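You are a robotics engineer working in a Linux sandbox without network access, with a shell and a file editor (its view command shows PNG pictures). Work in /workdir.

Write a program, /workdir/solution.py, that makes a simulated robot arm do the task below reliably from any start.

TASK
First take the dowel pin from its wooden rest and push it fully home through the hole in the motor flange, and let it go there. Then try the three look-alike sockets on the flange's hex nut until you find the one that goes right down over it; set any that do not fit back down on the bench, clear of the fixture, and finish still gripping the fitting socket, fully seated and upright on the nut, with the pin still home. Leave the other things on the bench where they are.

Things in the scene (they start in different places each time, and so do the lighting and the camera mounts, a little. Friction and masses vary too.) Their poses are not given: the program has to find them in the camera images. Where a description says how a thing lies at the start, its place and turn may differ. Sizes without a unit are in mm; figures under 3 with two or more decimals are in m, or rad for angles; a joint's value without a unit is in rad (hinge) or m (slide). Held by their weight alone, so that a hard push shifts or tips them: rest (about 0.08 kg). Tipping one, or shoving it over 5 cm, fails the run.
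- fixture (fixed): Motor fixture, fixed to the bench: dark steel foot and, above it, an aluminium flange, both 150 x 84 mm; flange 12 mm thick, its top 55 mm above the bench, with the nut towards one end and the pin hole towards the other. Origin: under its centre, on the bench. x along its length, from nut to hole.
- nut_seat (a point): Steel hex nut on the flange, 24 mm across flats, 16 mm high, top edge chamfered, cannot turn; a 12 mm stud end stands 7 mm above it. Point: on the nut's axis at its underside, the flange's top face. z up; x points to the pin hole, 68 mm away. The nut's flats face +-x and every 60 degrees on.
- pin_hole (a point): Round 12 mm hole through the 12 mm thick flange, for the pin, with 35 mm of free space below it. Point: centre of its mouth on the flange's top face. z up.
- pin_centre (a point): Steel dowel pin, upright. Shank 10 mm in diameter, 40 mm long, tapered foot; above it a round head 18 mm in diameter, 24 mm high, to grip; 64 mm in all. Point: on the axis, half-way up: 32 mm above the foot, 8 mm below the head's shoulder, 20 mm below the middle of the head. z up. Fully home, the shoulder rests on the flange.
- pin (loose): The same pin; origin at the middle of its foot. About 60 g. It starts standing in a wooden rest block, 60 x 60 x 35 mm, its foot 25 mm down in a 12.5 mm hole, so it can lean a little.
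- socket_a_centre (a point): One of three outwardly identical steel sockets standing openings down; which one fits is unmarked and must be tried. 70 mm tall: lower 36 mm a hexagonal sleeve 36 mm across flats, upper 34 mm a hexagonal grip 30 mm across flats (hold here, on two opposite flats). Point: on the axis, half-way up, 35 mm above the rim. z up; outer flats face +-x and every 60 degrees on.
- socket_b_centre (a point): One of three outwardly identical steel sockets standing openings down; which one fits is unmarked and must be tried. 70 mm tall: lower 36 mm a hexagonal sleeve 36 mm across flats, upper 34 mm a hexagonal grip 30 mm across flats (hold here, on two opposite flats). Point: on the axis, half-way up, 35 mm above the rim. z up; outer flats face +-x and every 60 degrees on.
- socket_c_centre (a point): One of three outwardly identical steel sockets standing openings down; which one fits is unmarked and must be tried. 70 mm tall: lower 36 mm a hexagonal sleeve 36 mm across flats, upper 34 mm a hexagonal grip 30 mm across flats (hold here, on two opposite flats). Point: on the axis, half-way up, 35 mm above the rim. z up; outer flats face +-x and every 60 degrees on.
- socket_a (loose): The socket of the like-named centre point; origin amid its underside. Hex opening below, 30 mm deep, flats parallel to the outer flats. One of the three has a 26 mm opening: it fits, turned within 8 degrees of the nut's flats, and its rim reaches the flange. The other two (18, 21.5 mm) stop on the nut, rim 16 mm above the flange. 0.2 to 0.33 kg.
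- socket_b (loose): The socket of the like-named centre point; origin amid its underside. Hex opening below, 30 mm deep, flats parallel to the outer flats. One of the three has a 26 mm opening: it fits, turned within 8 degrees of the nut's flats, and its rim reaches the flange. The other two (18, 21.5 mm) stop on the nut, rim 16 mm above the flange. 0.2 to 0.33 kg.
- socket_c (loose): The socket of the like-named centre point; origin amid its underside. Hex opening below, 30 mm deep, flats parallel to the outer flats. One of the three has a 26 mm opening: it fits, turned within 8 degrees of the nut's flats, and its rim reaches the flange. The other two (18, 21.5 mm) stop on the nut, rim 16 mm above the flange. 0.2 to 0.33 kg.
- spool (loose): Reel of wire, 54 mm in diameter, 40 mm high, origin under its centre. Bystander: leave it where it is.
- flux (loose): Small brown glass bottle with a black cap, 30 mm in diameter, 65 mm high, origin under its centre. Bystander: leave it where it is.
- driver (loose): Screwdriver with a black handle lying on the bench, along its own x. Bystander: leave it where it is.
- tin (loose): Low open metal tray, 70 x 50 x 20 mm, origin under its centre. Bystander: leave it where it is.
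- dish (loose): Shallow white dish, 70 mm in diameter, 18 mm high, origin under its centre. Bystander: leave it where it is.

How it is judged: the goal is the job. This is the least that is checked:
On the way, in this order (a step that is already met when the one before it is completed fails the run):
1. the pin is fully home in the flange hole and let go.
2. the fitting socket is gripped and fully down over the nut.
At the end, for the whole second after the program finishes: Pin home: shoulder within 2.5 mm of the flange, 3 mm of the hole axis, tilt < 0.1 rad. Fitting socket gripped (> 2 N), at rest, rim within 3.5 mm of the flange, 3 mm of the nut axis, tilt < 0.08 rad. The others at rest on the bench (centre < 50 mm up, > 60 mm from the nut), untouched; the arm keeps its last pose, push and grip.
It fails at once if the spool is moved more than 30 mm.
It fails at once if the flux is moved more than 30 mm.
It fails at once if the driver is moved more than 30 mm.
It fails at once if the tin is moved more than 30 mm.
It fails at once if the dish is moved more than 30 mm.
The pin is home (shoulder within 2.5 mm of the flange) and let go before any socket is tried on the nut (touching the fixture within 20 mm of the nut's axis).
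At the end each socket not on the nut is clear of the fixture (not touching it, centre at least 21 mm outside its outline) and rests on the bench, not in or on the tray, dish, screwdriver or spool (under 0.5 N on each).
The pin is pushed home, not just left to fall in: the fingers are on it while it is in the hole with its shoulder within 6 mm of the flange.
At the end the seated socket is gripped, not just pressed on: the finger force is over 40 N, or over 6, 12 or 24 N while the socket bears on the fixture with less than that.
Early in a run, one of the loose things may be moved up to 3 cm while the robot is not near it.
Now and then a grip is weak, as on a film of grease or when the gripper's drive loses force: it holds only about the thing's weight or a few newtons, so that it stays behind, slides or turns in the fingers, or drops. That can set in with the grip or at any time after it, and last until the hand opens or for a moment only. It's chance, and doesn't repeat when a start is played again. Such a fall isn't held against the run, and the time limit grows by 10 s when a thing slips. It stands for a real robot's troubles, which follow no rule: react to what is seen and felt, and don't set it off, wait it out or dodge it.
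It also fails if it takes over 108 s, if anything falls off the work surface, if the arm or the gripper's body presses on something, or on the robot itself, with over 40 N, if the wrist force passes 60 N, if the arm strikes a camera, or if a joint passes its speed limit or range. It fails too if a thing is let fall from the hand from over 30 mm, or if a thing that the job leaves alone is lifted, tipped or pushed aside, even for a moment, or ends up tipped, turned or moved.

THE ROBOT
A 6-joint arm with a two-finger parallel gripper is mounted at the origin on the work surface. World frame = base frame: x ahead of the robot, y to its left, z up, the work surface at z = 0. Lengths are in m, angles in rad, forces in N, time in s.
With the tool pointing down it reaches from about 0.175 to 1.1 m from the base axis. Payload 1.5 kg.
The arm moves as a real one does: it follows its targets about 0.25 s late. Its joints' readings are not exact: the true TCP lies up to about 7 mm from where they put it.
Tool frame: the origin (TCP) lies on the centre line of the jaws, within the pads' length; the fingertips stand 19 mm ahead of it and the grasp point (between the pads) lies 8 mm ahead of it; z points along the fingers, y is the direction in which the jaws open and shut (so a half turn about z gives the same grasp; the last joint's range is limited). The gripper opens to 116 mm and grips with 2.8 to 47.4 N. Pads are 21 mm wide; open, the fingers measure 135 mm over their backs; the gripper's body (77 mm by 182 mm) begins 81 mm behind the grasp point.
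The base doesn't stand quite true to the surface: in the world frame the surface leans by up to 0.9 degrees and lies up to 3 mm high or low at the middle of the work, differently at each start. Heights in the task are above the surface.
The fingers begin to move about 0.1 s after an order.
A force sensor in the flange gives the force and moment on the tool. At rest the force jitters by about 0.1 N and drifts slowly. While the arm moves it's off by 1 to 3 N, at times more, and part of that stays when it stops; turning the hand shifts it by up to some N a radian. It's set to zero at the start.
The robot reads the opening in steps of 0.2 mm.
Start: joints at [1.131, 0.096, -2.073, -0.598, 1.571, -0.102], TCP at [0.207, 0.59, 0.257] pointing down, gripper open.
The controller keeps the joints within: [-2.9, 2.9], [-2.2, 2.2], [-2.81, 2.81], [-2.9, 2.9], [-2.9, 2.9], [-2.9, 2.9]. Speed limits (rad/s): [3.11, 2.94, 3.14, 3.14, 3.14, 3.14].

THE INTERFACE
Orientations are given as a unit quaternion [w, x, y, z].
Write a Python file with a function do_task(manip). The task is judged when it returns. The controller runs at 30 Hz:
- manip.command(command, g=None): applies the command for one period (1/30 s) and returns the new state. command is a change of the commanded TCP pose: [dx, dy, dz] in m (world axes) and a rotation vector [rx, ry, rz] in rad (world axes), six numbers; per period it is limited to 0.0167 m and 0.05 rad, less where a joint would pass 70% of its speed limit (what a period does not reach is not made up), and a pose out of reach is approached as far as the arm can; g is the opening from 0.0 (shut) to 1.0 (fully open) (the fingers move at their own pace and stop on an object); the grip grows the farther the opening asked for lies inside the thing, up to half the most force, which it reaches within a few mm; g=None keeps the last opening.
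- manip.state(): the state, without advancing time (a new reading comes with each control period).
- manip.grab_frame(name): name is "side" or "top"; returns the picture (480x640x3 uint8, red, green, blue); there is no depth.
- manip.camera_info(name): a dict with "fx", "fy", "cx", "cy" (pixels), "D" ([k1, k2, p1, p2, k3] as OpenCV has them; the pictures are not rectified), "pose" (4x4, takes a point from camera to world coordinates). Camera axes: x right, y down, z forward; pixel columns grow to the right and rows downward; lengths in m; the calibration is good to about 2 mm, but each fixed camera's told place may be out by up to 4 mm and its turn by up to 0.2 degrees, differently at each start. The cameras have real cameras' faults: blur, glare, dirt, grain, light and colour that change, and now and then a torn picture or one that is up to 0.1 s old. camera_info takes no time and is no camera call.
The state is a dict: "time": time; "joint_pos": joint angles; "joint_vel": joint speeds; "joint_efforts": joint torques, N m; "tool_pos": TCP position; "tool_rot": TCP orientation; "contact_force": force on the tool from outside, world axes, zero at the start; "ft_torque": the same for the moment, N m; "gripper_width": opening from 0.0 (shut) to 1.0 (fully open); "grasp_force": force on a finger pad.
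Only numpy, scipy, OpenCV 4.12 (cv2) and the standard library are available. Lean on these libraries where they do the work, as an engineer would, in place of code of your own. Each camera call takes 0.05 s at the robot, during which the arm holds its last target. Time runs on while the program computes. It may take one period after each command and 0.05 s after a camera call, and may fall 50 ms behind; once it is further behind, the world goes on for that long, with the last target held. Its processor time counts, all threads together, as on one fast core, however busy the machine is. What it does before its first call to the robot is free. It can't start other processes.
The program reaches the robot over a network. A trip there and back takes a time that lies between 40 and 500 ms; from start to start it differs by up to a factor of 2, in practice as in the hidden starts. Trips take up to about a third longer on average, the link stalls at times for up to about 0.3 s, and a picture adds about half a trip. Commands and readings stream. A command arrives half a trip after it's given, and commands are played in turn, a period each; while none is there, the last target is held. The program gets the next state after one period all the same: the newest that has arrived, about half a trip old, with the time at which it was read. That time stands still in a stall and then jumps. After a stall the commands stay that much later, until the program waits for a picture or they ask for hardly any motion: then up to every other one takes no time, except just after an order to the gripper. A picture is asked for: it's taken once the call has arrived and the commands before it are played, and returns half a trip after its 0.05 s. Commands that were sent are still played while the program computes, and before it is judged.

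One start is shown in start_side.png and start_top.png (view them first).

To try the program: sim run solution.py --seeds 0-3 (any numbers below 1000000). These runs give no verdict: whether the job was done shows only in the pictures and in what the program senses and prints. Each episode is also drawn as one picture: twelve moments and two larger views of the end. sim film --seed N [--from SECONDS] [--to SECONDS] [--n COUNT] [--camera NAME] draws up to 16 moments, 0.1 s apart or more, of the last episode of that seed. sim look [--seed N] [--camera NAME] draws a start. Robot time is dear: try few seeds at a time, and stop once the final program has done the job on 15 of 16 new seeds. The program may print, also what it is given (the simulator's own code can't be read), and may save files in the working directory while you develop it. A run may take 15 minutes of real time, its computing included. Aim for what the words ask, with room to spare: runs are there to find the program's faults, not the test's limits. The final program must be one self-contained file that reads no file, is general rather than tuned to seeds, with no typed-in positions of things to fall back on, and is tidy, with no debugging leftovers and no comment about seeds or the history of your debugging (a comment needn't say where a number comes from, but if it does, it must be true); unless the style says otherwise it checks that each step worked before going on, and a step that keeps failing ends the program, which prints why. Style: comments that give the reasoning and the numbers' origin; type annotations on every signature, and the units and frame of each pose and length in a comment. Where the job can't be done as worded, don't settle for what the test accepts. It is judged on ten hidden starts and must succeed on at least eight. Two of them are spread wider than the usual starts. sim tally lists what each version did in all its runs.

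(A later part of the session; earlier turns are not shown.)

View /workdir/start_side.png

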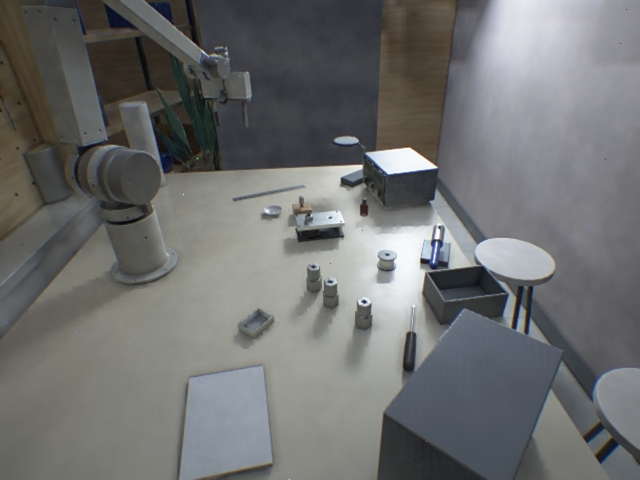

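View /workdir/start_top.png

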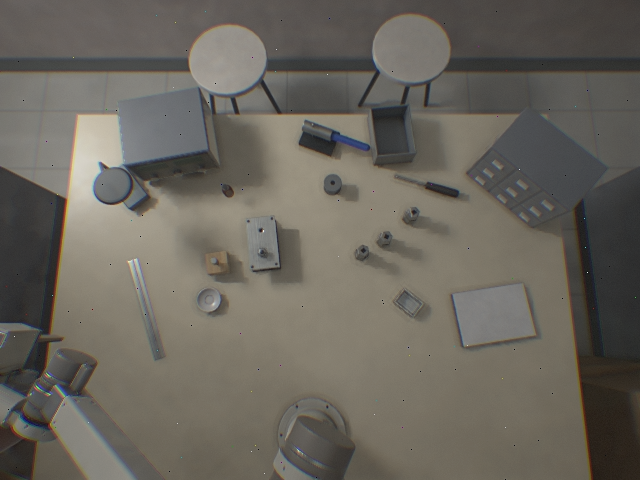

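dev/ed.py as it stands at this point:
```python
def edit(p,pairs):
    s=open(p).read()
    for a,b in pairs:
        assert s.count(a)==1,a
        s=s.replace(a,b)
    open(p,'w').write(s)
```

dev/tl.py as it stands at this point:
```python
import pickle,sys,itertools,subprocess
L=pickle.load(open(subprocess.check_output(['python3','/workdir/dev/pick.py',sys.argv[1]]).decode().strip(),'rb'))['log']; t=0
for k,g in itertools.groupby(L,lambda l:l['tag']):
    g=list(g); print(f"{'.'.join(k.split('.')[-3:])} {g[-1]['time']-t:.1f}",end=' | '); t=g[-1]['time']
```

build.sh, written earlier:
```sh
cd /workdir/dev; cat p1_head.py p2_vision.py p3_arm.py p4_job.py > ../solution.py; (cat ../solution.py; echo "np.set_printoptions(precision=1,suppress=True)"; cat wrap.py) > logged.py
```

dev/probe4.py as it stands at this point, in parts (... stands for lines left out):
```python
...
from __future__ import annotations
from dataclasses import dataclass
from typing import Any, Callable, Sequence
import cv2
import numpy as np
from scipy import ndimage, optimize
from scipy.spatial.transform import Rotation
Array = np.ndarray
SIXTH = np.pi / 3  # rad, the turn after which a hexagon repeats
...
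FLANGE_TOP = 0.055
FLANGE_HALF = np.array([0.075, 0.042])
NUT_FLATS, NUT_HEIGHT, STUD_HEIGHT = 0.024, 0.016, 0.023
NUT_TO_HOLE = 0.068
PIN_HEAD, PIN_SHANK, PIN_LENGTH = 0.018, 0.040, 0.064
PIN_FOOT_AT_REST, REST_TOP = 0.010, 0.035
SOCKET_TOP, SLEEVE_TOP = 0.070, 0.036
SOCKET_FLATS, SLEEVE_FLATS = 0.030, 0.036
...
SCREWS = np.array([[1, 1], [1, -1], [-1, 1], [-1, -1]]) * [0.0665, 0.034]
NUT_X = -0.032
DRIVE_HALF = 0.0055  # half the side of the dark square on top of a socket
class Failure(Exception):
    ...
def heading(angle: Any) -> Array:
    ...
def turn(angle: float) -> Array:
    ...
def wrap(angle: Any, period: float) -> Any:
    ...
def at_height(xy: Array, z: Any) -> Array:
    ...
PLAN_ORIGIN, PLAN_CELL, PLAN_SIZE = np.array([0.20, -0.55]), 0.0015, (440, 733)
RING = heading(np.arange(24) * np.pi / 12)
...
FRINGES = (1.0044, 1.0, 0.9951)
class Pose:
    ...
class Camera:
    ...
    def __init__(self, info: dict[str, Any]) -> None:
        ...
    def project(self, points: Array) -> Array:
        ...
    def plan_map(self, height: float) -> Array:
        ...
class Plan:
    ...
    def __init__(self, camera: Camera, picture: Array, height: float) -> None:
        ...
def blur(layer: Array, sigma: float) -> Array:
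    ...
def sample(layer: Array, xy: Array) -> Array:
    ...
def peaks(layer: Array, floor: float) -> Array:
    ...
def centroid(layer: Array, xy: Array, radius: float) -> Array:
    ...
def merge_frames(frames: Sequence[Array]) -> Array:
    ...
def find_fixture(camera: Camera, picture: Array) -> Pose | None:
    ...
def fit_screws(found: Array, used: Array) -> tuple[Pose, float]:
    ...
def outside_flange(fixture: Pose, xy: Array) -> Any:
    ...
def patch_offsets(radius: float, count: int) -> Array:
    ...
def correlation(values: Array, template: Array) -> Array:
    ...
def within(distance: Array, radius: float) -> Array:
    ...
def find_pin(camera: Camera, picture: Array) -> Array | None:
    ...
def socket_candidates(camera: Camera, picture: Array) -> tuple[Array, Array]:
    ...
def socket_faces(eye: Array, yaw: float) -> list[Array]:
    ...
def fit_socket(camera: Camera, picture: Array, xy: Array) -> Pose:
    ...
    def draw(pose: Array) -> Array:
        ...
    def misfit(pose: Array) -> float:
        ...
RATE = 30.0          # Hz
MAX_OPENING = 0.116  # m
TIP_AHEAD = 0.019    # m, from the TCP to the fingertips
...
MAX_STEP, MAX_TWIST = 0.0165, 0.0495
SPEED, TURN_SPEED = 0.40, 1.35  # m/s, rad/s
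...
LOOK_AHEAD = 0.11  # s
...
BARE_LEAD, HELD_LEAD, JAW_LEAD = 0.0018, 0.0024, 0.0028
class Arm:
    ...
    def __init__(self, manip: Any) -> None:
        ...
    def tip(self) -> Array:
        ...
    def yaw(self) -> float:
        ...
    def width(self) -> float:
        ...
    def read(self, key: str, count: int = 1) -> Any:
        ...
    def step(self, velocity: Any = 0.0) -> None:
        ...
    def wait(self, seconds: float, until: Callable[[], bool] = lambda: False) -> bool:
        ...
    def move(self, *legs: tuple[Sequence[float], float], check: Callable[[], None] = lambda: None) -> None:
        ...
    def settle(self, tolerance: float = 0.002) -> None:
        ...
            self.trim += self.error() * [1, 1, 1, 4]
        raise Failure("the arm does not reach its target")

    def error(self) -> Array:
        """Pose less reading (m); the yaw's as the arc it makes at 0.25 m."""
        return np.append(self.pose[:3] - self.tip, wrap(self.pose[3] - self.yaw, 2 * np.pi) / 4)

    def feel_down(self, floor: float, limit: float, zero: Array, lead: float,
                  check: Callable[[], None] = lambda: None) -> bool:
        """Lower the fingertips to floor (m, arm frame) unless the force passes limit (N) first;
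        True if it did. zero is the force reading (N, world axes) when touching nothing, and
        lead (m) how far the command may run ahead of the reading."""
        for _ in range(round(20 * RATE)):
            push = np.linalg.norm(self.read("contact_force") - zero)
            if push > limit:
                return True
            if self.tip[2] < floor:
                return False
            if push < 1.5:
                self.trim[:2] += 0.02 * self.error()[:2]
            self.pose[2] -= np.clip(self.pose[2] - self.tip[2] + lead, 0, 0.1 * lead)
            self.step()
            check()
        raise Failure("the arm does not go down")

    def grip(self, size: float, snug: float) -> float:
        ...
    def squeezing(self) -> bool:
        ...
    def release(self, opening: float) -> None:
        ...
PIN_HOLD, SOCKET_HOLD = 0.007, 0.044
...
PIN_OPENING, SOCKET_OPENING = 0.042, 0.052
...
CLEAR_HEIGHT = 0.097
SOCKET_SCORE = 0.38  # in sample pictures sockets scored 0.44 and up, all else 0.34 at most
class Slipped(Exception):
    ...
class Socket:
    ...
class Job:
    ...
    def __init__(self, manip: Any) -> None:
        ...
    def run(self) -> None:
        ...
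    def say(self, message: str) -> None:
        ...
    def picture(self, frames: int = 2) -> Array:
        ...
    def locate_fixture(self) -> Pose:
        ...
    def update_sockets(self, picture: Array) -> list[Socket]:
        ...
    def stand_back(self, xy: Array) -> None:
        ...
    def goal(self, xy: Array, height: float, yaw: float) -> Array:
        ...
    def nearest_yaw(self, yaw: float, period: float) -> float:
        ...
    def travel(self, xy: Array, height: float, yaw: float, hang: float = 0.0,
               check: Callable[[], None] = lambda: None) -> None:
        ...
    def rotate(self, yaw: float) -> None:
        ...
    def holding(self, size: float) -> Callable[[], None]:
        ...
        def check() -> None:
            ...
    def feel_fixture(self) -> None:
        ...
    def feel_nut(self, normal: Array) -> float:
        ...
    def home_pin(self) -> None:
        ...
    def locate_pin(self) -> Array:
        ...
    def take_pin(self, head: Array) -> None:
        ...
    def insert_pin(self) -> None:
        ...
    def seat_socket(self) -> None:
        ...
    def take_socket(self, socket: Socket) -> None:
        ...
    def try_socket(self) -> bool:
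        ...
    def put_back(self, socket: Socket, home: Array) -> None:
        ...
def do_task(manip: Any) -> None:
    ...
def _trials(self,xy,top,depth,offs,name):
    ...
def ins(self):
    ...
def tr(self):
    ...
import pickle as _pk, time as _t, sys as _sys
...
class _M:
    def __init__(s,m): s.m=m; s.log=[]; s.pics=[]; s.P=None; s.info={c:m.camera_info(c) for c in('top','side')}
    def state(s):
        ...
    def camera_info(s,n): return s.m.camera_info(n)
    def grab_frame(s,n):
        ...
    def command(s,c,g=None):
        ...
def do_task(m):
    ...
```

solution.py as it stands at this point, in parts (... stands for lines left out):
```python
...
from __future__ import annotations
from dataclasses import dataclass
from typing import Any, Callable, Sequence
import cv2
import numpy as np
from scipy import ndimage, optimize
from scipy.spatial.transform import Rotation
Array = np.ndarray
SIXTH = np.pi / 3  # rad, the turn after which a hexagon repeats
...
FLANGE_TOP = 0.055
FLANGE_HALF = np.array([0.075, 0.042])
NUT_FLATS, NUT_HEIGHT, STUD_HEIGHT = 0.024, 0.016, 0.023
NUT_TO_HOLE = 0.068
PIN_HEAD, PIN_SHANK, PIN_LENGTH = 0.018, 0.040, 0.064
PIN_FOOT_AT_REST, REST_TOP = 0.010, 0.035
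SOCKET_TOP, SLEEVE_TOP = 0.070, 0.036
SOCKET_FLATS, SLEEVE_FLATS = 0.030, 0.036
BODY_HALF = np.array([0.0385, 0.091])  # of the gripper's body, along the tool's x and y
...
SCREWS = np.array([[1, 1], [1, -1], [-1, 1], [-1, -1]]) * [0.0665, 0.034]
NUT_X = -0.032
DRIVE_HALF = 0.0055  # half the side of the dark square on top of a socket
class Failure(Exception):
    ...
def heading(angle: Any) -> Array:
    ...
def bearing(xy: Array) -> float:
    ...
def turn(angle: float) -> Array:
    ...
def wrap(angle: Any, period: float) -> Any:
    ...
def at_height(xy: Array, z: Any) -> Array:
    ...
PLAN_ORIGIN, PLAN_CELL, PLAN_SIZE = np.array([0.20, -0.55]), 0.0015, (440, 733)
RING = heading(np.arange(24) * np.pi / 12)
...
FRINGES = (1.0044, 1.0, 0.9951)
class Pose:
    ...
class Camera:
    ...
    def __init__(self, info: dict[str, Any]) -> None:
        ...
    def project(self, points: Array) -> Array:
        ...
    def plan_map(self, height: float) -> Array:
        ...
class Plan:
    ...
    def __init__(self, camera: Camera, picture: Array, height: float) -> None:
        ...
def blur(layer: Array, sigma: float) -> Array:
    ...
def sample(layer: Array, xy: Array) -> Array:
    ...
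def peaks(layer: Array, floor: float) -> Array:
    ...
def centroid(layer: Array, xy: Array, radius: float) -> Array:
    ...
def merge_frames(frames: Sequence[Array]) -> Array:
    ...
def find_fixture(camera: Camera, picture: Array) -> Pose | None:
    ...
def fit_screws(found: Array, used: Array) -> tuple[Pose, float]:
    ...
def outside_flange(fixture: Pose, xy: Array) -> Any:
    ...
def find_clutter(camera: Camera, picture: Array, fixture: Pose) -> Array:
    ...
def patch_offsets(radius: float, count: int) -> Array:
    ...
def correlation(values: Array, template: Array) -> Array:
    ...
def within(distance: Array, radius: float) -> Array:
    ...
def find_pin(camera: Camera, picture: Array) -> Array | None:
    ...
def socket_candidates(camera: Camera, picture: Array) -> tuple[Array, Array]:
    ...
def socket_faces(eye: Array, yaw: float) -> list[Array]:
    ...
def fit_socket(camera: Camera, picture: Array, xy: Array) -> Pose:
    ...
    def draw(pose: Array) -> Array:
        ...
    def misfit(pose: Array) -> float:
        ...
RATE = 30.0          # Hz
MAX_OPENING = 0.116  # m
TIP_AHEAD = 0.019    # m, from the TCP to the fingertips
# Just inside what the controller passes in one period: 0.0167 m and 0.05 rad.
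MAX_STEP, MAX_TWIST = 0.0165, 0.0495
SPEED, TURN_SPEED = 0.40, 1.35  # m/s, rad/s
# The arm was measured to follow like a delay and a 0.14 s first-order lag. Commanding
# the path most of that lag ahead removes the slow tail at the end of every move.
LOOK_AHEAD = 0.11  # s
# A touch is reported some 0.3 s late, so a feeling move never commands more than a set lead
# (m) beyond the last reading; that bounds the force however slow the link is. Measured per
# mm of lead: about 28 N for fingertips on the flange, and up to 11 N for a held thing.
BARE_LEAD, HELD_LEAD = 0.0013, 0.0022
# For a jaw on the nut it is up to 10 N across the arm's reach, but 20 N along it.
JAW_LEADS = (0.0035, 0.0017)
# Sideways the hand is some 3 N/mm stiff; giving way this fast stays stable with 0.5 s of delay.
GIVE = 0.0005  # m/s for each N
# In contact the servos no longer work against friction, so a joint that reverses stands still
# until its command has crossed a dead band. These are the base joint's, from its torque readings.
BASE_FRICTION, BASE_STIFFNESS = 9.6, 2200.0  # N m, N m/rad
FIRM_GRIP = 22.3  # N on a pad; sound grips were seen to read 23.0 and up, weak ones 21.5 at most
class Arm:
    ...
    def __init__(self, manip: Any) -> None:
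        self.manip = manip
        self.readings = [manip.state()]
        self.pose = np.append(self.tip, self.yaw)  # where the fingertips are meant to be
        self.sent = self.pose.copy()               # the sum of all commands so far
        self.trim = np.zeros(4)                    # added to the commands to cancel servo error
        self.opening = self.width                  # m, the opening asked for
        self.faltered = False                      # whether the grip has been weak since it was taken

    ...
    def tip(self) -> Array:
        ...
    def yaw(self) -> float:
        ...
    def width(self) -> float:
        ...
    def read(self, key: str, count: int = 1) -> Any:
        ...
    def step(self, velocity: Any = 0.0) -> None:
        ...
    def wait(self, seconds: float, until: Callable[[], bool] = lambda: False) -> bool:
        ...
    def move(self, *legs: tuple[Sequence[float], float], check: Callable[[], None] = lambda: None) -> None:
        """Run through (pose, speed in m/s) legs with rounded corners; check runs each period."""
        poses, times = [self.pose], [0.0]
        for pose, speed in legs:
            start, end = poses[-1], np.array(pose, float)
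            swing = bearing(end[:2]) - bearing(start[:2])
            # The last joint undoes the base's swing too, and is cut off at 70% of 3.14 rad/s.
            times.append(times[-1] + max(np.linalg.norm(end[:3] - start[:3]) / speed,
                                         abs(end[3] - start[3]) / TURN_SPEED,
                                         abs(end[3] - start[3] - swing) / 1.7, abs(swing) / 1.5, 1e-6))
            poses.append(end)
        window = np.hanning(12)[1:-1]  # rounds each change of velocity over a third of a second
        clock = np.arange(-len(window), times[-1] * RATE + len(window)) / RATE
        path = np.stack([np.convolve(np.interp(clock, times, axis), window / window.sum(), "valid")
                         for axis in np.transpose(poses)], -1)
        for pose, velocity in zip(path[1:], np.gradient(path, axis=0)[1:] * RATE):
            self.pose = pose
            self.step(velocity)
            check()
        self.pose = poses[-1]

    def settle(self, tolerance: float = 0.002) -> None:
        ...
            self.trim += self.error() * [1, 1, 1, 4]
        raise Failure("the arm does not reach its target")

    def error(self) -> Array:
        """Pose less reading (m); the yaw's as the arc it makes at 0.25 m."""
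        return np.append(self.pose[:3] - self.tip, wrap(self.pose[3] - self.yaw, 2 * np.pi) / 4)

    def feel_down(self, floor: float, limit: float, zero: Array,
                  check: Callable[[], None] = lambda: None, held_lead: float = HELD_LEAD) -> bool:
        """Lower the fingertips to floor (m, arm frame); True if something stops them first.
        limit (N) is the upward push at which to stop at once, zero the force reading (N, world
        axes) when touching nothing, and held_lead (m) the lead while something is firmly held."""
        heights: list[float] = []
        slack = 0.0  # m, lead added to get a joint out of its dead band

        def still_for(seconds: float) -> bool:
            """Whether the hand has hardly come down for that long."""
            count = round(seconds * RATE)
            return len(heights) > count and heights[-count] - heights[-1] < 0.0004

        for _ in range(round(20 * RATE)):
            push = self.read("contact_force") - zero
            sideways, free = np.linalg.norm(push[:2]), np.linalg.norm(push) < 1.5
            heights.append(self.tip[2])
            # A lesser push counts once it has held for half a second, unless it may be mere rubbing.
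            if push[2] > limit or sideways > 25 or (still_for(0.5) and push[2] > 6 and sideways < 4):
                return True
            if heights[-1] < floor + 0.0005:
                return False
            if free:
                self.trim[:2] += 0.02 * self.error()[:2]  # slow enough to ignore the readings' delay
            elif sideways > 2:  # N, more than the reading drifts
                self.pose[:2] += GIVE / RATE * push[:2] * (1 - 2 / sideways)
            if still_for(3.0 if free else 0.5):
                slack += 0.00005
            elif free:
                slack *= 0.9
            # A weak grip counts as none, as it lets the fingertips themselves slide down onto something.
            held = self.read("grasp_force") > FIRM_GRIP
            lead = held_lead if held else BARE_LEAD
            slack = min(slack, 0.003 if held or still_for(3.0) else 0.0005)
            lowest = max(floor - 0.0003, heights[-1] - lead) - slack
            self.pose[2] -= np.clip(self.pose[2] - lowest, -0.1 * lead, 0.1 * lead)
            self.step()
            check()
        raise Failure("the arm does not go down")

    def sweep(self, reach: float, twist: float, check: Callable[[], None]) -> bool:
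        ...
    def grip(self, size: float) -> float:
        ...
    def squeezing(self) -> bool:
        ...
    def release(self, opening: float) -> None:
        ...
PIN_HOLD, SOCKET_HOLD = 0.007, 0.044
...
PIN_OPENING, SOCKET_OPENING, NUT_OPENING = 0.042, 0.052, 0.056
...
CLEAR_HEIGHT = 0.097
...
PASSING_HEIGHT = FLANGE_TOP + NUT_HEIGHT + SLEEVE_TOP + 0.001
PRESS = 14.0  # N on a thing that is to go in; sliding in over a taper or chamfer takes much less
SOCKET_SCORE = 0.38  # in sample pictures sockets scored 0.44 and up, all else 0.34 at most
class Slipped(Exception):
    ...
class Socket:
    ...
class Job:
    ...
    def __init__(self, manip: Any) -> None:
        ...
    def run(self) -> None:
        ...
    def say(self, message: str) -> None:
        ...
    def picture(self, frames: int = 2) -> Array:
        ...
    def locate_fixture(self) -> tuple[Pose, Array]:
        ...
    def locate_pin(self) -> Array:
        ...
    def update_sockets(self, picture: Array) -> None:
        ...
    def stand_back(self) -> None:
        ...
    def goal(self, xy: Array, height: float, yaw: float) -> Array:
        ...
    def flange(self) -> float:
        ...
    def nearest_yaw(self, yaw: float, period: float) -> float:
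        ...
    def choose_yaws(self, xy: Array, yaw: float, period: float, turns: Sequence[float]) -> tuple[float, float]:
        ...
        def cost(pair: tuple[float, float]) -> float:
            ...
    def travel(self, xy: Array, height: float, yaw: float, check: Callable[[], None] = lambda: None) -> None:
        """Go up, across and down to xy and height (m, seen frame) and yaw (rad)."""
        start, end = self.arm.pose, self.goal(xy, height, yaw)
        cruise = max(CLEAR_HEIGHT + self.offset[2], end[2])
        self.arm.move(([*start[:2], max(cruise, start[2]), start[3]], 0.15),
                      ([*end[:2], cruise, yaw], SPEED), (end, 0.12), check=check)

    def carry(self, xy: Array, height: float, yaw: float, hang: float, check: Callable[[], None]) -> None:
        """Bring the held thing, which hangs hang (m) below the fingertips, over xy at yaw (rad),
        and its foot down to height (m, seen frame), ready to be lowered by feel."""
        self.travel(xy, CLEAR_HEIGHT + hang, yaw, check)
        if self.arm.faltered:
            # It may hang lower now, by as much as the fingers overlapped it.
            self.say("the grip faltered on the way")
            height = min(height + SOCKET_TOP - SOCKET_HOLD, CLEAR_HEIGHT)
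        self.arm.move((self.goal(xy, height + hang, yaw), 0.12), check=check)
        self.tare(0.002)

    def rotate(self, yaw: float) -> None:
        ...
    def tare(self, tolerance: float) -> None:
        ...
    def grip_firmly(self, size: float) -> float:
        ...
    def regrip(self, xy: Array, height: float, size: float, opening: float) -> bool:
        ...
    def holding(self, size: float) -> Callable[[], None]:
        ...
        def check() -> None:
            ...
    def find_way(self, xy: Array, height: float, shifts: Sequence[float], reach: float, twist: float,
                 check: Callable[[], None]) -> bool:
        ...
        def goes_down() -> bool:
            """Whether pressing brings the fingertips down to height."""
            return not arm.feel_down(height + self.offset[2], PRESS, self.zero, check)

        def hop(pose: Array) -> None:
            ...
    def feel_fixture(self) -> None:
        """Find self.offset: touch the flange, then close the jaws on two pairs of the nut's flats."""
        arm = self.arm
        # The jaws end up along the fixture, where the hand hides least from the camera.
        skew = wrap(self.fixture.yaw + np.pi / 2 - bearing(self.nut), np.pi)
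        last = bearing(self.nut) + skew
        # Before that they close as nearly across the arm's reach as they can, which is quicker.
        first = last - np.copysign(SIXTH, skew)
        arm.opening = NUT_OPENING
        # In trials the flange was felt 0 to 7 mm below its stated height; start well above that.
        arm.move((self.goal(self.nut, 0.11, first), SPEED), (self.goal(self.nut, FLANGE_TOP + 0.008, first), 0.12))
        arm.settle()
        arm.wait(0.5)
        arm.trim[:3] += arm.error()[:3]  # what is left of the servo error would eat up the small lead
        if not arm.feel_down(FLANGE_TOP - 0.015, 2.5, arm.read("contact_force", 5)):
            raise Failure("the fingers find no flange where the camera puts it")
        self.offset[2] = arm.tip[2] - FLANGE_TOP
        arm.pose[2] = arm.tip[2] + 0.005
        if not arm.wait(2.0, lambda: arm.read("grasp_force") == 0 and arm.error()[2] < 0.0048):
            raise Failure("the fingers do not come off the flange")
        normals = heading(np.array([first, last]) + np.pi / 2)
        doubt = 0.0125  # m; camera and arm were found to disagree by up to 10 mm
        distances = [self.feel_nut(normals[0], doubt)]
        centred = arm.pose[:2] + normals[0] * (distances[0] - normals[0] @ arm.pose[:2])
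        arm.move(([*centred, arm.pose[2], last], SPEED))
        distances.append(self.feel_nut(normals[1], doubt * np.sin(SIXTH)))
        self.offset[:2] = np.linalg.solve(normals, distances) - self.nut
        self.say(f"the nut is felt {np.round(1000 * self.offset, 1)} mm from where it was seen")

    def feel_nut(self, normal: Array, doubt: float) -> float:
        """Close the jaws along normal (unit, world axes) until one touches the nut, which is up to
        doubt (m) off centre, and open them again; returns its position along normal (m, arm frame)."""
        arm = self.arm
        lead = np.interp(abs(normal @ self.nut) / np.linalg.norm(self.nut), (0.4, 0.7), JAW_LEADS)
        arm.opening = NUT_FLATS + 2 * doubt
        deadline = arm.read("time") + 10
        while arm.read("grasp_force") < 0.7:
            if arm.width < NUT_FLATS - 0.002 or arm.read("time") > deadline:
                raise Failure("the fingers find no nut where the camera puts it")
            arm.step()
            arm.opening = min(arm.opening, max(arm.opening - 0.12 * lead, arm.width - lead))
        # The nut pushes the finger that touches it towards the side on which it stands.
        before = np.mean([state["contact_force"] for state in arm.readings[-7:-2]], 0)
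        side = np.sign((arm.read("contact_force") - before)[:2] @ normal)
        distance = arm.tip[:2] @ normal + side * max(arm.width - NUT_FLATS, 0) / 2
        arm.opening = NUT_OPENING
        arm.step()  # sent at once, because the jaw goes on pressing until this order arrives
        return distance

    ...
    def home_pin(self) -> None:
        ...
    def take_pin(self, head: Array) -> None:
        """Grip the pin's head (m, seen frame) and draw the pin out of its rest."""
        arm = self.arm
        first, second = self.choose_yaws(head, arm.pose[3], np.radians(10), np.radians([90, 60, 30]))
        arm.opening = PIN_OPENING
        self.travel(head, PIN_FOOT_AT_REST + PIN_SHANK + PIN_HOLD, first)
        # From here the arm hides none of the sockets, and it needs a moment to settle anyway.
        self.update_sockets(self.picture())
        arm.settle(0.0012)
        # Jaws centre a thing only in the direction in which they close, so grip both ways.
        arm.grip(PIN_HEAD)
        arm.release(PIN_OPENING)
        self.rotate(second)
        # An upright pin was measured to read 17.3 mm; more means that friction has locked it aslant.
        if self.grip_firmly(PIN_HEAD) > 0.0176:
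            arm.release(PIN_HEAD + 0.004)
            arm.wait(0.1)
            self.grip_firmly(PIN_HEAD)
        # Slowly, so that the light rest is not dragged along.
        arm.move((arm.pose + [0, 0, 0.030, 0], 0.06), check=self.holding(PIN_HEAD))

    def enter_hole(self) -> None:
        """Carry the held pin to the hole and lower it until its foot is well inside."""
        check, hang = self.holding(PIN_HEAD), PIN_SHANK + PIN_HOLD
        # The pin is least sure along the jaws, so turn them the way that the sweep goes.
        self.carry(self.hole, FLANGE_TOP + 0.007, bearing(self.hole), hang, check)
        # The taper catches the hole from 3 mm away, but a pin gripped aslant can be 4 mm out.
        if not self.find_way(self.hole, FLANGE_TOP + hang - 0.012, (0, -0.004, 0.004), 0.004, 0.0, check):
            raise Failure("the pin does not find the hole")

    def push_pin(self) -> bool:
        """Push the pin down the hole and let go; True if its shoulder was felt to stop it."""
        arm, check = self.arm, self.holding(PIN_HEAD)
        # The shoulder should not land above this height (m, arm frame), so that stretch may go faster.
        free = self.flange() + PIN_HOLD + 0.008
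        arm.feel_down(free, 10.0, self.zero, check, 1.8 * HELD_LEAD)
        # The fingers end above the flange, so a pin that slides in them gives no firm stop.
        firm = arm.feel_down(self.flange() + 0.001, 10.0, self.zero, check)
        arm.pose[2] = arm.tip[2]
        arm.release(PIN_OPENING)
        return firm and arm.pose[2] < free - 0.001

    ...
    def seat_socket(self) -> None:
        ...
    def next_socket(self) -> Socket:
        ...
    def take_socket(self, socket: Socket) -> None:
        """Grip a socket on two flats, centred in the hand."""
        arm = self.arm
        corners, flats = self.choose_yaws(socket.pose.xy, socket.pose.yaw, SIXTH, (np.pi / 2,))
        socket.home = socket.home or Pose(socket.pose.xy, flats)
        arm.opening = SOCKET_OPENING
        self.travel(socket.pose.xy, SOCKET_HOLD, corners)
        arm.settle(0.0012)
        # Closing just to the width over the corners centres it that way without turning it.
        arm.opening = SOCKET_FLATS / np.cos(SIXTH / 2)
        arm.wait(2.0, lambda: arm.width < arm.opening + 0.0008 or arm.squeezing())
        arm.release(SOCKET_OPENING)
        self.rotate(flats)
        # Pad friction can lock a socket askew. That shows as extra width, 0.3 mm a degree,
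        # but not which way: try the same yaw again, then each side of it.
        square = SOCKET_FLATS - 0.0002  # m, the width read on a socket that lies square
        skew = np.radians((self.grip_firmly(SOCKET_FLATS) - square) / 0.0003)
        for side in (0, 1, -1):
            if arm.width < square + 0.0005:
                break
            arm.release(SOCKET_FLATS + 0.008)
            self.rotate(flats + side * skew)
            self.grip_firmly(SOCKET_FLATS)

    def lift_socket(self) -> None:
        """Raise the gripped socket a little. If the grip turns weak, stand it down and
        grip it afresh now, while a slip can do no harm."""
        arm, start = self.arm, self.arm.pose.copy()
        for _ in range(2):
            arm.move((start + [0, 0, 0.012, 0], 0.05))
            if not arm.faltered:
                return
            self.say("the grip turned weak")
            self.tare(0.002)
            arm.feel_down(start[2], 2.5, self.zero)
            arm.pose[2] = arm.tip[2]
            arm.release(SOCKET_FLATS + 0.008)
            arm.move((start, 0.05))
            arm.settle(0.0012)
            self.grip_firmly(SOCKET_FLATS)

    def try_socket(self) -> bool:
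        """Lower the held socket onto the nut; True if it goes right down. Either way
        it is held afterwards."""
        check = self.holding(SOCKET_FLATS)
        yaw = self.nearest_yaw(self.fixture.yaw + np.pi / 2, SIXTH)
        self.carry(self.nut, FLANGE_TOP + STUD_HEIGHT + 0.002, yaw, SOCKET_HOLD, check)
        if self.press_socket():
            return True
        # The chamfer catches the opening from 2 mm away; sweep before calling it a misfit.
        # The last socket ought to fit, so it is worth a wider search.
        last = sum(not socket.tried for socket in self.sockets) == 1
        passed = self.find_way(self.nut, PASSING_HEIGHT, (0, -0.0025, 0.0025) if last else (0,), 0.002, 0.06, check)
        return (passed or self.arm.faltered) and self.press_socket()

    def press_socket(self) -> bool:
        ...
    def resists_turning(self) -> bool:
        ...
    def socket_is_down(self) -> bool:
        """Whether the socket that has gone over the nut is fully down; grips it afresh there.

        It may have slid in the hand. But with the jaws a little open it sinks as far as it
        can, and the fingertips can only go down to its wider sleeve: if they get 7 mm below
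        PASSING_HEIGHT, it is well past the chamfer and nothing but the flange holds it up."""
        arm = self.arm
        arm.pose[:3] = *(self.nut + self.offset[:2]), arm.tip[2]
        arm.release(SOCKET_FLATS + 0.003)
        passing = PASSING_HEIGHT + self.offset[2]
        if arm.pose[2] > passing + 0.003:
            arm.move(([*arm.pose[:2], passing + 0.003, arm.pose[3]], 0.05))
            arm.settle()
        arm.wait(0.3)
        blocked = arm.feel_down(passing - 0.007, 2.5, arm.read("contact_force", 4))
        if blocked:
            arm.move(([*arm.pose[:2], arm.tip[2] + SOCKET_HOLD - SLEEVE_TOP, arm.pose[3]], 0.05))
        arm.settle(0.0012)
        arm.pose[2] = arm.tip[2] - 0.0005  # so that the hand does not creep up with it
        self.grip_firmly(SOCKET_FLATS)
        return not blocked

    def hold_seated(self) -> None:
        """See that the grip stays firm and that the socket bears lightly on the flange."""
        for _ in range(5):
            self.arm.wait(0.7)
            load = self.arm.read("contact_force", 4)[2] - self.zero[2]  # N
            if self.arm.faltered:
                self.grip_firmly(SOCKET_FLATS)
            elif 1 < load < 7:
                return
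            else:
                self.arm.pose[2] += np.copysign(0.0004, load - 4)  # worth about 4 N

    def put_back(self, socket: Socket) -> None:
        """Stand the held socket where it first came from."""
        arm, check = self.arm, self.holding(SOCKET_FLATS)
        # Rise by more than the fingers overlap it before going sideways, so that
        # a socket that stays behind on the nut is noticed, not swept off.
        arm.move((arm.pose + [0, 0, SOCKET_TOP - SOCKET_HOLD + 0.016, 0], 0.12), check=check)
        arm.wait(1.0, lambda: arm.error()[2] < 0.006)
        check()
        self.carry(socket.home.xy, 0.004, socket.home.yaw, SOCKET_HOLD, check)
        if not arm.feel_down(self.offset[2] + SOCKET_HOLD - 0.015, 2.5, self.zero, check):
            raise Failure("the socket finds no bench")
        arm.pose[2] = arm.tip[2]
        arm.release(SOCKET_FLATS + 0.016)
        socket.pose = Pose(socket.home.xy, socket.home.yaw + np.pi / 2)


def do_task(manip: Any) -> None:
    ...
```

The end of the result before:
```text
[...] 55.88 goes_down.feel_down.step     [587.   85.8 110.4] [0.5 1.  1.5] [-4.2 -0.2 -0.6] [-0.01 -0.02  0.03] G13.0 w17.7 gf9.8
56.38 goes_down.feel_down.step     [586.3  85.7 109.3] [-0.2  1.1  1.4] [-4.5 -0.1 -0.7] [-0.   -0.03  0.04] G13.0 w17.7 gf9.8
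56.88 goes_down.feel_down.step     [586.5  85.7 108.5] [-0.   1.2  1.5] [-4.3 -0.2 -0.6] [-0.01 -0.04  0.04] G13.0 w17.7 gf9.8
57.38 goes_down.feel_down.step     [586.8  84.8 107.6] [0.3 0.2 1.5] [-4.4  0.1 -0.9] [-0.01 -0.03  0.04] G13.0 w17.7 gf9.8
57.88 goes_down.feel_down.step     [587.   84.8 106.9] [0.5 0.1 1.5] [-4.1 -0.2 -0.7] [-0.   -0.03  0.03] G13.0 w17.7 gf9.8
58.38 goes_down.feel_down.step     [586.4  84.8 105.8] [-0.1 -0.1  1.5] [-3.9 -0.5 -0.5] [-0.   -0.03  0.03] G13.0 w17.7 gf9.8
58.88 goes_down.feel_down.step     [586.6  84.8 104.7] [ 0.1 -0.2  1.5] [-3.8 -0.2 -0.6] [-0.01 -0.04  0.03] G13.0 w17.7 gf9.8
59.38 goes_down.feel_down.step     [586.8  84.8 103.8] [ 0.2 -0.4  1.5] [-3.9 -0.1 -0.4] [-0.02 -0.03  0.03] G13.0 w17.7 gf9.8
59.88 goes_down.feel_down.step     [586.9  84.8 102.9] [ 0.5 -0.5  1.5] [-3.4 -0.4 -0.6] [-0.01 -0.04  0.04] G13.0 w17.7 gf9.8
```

```bash
cd /workdir; python3 - <<'E'
import pickle,glob,numpy as np,itertools
np.set_printoptions(precision=2,suppress=True)
E=[]
for f in sorted(glob.glob('/workdir/data/r_*'))[-26:]:
    L=pickle.load(open(f,'rb'))['log']; e=[]
    for k,g in itertools.groupby(L,lambda l:l['tag']):
        g=list(g)
        if 'rotate' in k and len(g)>35: e.append((g[-1]['tool_pos']-g[-1]['P'])*1e3)
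    if e: E+=e; print(f[-12:],np.mean(e,0),len(e))
print(np.mean(E,0),np.std(E,0))
E
```

```text
3450.765.pkl [0.21 0.44 0.77] 4
3651.769.pkl [0.11 0.39 0.75] 1
3677.904.pkl [0.1  0.3  0.77] 3
3697.251.pkl [0.14 0.45 0.74] 4
4131.824.pkl [0.4  0.46 0.93] 2
4133.310.pkl [0.17 0.41 0.8 ] 2
4142.664.pkl [0.44 0.51 0.96] 2
4146.554.pkl [0.15 0.48 0.76] 3
4357.452.pkl [0.28 0.46 0.88] 1
4387.225.pkl [0.16 0.41 0.75] 2
4411.716.pkl [0.37 0.52 0.91] 4
4414.020.pkl [0.12 0.39 0.78] 4
4735.984.pkl [-0.42  3.86  0.59] 1
4763.366.pkl [0.02 0.52 0.65] 3
4775.763.pkl [0.12 0.43 0.74] 3
5034.717.pkl [0.16 0.38 0.83] 4
5036.895.pkl [0.19 0.48 0.78] 3
5037.578.pkl [0.15 0.41 0.77] 4
5037.812.pkl [0.24 0.43 0.8 ] 3
5180.804.pkl [0.23 0.43 0.79] 3
5273.596.pkl [0.23 0.4  0.8 ] 3
5637.744.pkl [0.13 0.45 0.77] 5
5728.687.pkl [0.29 0.35 0.85] 3
6081.085.pkl [0.19 0.41 0.8 ] 2
[0.18 0.48 0.79] [0.18 0.42 0.12]
```

```bash
cd /workdir; python3 - <<'E'
import sys; sys.path.insert(0,'dev')
from ed import edit
edit('dev/p3_arm.py',[
('BARE_LEAD, HELD_LEAD = 0.0013, 0.0022','BARE_LEAD, HELD_LEAD = 0.0014, 0.0023\nBRISK_LEAD = 0.004  # for stretches on which a held thing is not expected to touch'),
('''# A touch is reported''','''# The arm was measured to settle this far (m) from the first reading plus all commands since.
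SERVO_OFFSET = np.array([0.0002, 0.0004, 0.0008])
# A touch is reported'''),
('''        self.trim = np.zeros(4)                    # added''','''        self.trim = np.append(-SERVO_OFFSET, 0.0)  # added'''),
('- swing) / 1.7,','- swing) / 1.5,'),
('''    def feel_down(self, floor: float, limit: float, zero: Array,
                  check: Callable[[], None] = lambda: None, held_lead: float = HELD_LEAD) -> bool:''',
'''    def feel_down(self, floor: float, limit: float, zero: Array, lead: float,
                  check: Callable[[], None] = lambda: None) -> bool:'''),
('and held_lead (m) the lead while something is firmly held.','and lead (m) how far the command may run ahead.'),
('        for _ in range(round(20 * RATE)):\n            push','        while not still_for(8.0):\n            push'),
('''                self.trim[:2] += 0.02 * self.error()[:2]  # slow enough to ignore the readings' delay
''','''                # Slowly, because the readings are late, and not for the last bit, which would hunt.
                error = self.error()[:2]
                self.trim[:2] += 0.02 * (error - error.clip(-0.0004, 0.0004))
'''),
('''            # A weak grip counts as none, as it lets the fingertips themselves slide down onto something.
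            held = self.read("grasp_force") > FIRM_GRIP
            lead = held_lead if held else BARE_LEAD
            slack = min(slack, 0.003 if held or still_for(3.0) else 0.0005)
''','''            slack = min(slack, 0.003 if lead > BARE_LEAD or still_for(3.0) else 0.0005)
'''),
])
edit('dev/p4_job.py',[
('''    def carry(self, xy: Array, height: float, yaw: float, hang: float, check: Callable[[], None]) -> None:
        """Bring the held thing, which hangs hang (m) below the fingertips, over xy at yaw (rad),
        and its foot down to height (m, seen frame), ready to be lowered by feel."""
''','''    def carry(self, xy: Array, height: float, yaw: float, hang: float, length: float,
              check: Callable[[], None]) -> None:
        """Bring the held thing, of which hang out of length (m) is below the fingertips, over xy at
        yaw (rad), and its foot down to height (m, seen frame), ready to be lowered by feel."""
'''),
('''        if self.arm.faltered:
            # It may hang lower now, by as much as the fingers overlapped it.
            self.say("the grip faltered on the way")
            height = min(height + SOCKET_TOP - SOCKET_HOLD, CLEAR_HEIGHT)
        self.arm.move((self.goal(xy, height + hang, yaw), 0.12), check=check)
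        self.tare(0.002)
''','''        # After a weak moment it may hang lower, by as much as the fingers overlapped it.
        doubt = min(length - hang, CLEAR_HEIGHT - height) if self.arm.faltered else 0.0
        self.arm.move((self.goal(xy, height + hang + doubt, yaw), 0.12), check=check)
        self.tare(0.002)
        if doubt:
            self.say("the grip faltered on the way")
            self.arm.feel_down(height + hang + self.offset[2], 2.5, self.zero, BRISK_LEAD, check)
'''),
('bearing(self.hole), hang, check)','bearing(self.hole), hang, PIN_LENGTH, check)'),
('yaw, SOCKET_HOLD, check)\n        if self.press','yaw, SOCKET_HOLD, SOCKET_TOP, check)\n        if self.press'),
('socket.home.yaw, SOCKET_HOLD, check)','socket.home.yaw, SOCKET_HOLD, SOCKET_TOP, check)'),
('PRESS, self.zero, check)\n\n        def hop','PRESS, self.zero, HELD_LEAD, check)\n\n        def hop'),
('''        arm.settle()
        arm.wait(0.5)
        arm.trim[:3] += arm.error()[:3]  # what is left of the servo error would eat up the small lead
        if not arm.feel_down(FLANGE_TOP - 0.015, 2.5, arm.read("contact_force", 5)):''','''        arm.settle(0.0012)
        arm.wait(0.2)
        if not arm.feel_down(FLANGE_TOP - 0.015, 2.5, arm.read("contact_force", 5), BARE_LEAD):'''),
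('was felt 0 to 7 mm below','was felt up to about 7 mm below'),
('its stated height; start well above that.','its stated height, and never above it.'),
('self.zero, check, 1.8 * HELD_LEAD)','self.zero, BRISK_LEAD, check)'),
('0.001, 10.0, self.zero, check)','0.001, 10.0, self.zero, HELD_LEAD, check)'),
('arm.feel_down(start[2], 2.5, self.zero)','arm.feel_down(start[2], 2.5, self.zero, HELD_LEAD)'),
('''        arm = self.arm
        arm.feel_down(self.flange() + SLEEVE_TOP + 0.003, PRESS, self.zero, self.holding(SOCKET_FLATS))
''','''        arm, check = self.arm, self.holding(SOCKET_FLATS)
        if not arm.feel_down(PASSING_HEIGHT + self.offset[2], PRESS, self.zero, HELD_LEAD, check):
            # In a weak grip it may be the fingers that are sliding, and about to strike the sleeve.
            lead = BARE_LEAD if arm.faltered else HELD_LEAD
            arm.feel_down(self.flange() + SLEEVE_TOP + 0.003, PRESS, self.zero, lead, check)
'''),
('2.5, arm.read("contact_force", 4))\n','2.5, arm.read("contact_force", 4), BARE_LEAD)\n'),
('0.015, 2.5, self.zero, check):','0.015, 2.5, self.zero, HELD_LEAD, check):'),
])
E
sh dev/build.sh; awk 'length>120' solution.py; grep -n "feel_down(" solution.py | cut -c1-150
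inj=$(sed -n '/^_cmd=_M.command/,$p' dev/injectD.py); cp dev/logged.py dev/injectD.py; echo "$inj" | sed "s/if 'enter_hole' in names/if 'enter_hole' in names or ('try_socket' in names and 'socket_is_down' not in names)/; /end of probe/d" >> dev/injectD.py; sim run dev/injectD.py --seeds 318; cd dev; python3 tl.py 200
```

```text
477:    def feel_down(self, floor: float, limit: float, zero: Array, lead: float,
738:            self.arm.feel_down(height + hang + self.offset[2], 2.5, self.zero, BRISK_LEAD, check)
797:            return not arm.feel_down(height + self.offset[2], PRESS, self.zero, HELD_LEAD, check)
834:        if not arm.feel_down(FLANGE_TOP - 0.015, 2.5, arm.read("contact_force", 5), BARE_LEAD):
922:        arm.feel_down(free, 10.0, self.zero, BRISK_LEAD, check)
924:        firm = arm.feel_down(self.flange() + 0.001, 10.0, self.zero, HELD_LEAD, check)
1008:            arm.feel_down(start[2], 2.5, self.zero, HELD_LEAD)
1032:        if not arm.feel_down(PASSING_HEIGHT + self.offset[2], PRESS, self.zero, HELD_LEAD, check):
1035:            arm.feel_down(self.flange() + SLEEVE_TOP + 0.003, PRESS, self.zero, lead, check)
1069:        blocked = arm.feel_down(passing - 0.007, 2.5, arm.read("contact_force", 4), BARE_LEAD)
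1098:        if not arm.feel_down(self.offset[2] + SOCKET_HOLD - 0.015, 2.5, self.zero, HELD_LEAD, check):
seed 318: ran (86.98 s, 0.45 s of it while the program computed)
  peaks (forces smoothed over 0.04 s; joint_speed as a share of its limit): {'wrist_N': 27.3, 'joint_speed': 0.45}
  printed:
     18.0 s  the nut is felt [ 1.  -3.6 -5.1] mm from where it was seen
     27.0 s  the grip faltered on the way
     37.5 s  the pin is home
     45.5 s  the grip faltered on the way
     56.5 s  this socket does not fit
     59.4 s  the grip faltered on the way
     71.2 s  the grip faltered on the way
     82.0 s  the grip feels weak
     85.5 s  the fitting socket is seated
seed 318 drawn, picture: /workdir/pics/film_81_318.png
1 run
run.feel_fixture.move 3.1 | feel_fixture.settle.wait 0.5 | run.feel_fixture.wait 0.5 | run.feel_fixture.feel_down 4.6 | run.feel_fixture.wait 0.4 | run.feel_fixture.feel_nut 2.5 | run.feel_fixture.move 1.1 | run.feel_fixture.feel_nut 3.6 | take_pin.travel.move 2.4 | take_pin.settle.wait 0.6 | take_pin.grip.wait 0.6 | take_pin.release.wait 0.3 | take_pin.rotate.move 1.4 | grip_firmly.grip.wait 0.8 | home_pin.take_pin.move 0.8 | carry.travel.move 1.6 | enter_hole.carry.move 0.6 | tare.settle.wait 0.2 | find_way.goes_down.feel_down 4.0 | home_pin.push_pin.feel_down 4.4 | push_pin.release.wait 0.3 | take_socket.travel.move 2.1 | take_socket.settle.wait 0.4 | seat_socket.take_socket.wait 0.5 | take_socket.release.wait 0.3 | take_socket.rotate.move 1.5 | grip_firmly.grip.wait 0.5 | seat_socket.lift_socket.move 0.6 | carry.travel.move 1.3 | try_socket.carry.move 0.5 | tare.settle.wait 0.2 | try_socket.press_socket.feel_down 3.1 | resists_turning.rotate.move 0.6 | press_socket.resists_turning.wait 0.6 | resists_turning.rotate.move 0.6 | try_socket.find_way.sweep 2.1 | seat_socket.put_back.move 0.7 | seat_socket.put_back.wait 0.1 | carry.travel.move 0.7 | put_back.carry.move 1.1 | tare.settle.wait 0.2 | seat_socket.put_back.feel_down 1.2 | put_back.release.wait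 0.3 | take_socket.travel.move 1.4 | take_socket.settle.wait 0.3 | seat_socket.take_socket.wait 0.5 | take_socket.release.wait 0.3 | take_socket.rotate.move 1.5 | grip_firmly.grip.wait 0.5 | seat_socket.lift_socket.move 0.6 | carry.travel.move 1.5 | try_socket.carry.move 0.5 | tare.settle.wait 0.3 | try_socket.press_socket.feel_down 2.4 | resists_turning.rotate.move 0.6 | press_socket.resists_turning.wait 0.6 | resists_turning.rotate.move 0.6 | try_socket.find_way.sweep 1.8 | seat_socket.put_back.move 0.7 | seat_socket.put_back.wait 0.1 | carry.travel.move 1.0 | put_back.carry.move 1.1 | tare.settle.wait 0.2 | seat_socket.put_back.feel_down 1.2 | put_back.release.wait 0.3 | take_socket.travel.move 1.7 | take_socket.settle.wait 0.3 | seat_socket.take_socket.wait 0.5 | take_socket.release.wait 0.3 | take_socket.rotate.move 1.5 | grip_firmly.grip.wait 0.5 | seat_socket.lift_socket.move 0.6 | carry.travel.move 2.0 | try_socket.carry.move 0.5 | tare.settle.wait 0.2 | try_socket.press_socket.feel_down 5.5 | resists_turning.rotate.move 0.6 | press_socket.resists_turning.wait 0.6 | resists_turning.rotate.move 0.6 | try_socket.find_way.sweep 2.3 | find_way.hop.move 0.8 | hop.settle.wait 1.9 | try_socket.press_socket.feel_down 1.3 | resists_turning.rotate.move 0.6 | press_socket.resists_turning.wait 0.6 | resists_turning.rotate.move 0.6 | seat_socket.put_back.move 0.7 | seat_socket.put_back.wait 0.2 | carry.travel.move 1.5 | put_back.carry.move 1.1 | tare.settle.wait 2.1 | seat_socket.put_back.feel_down 1.1 | put_back.release.wait 0.3 | take_socket.travel.move 1.9 | take_socket.settle.wait 0.5 | seat_socket.take_socket.wait 0.5 | take_socket.release.wait 0.3 | take_socket.rotate.move 1.5 | grip_firmly.grip.wait 0.7 | seat_socket.lift_socket.move 0.6 | carry.travel.move 0.1 |
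```

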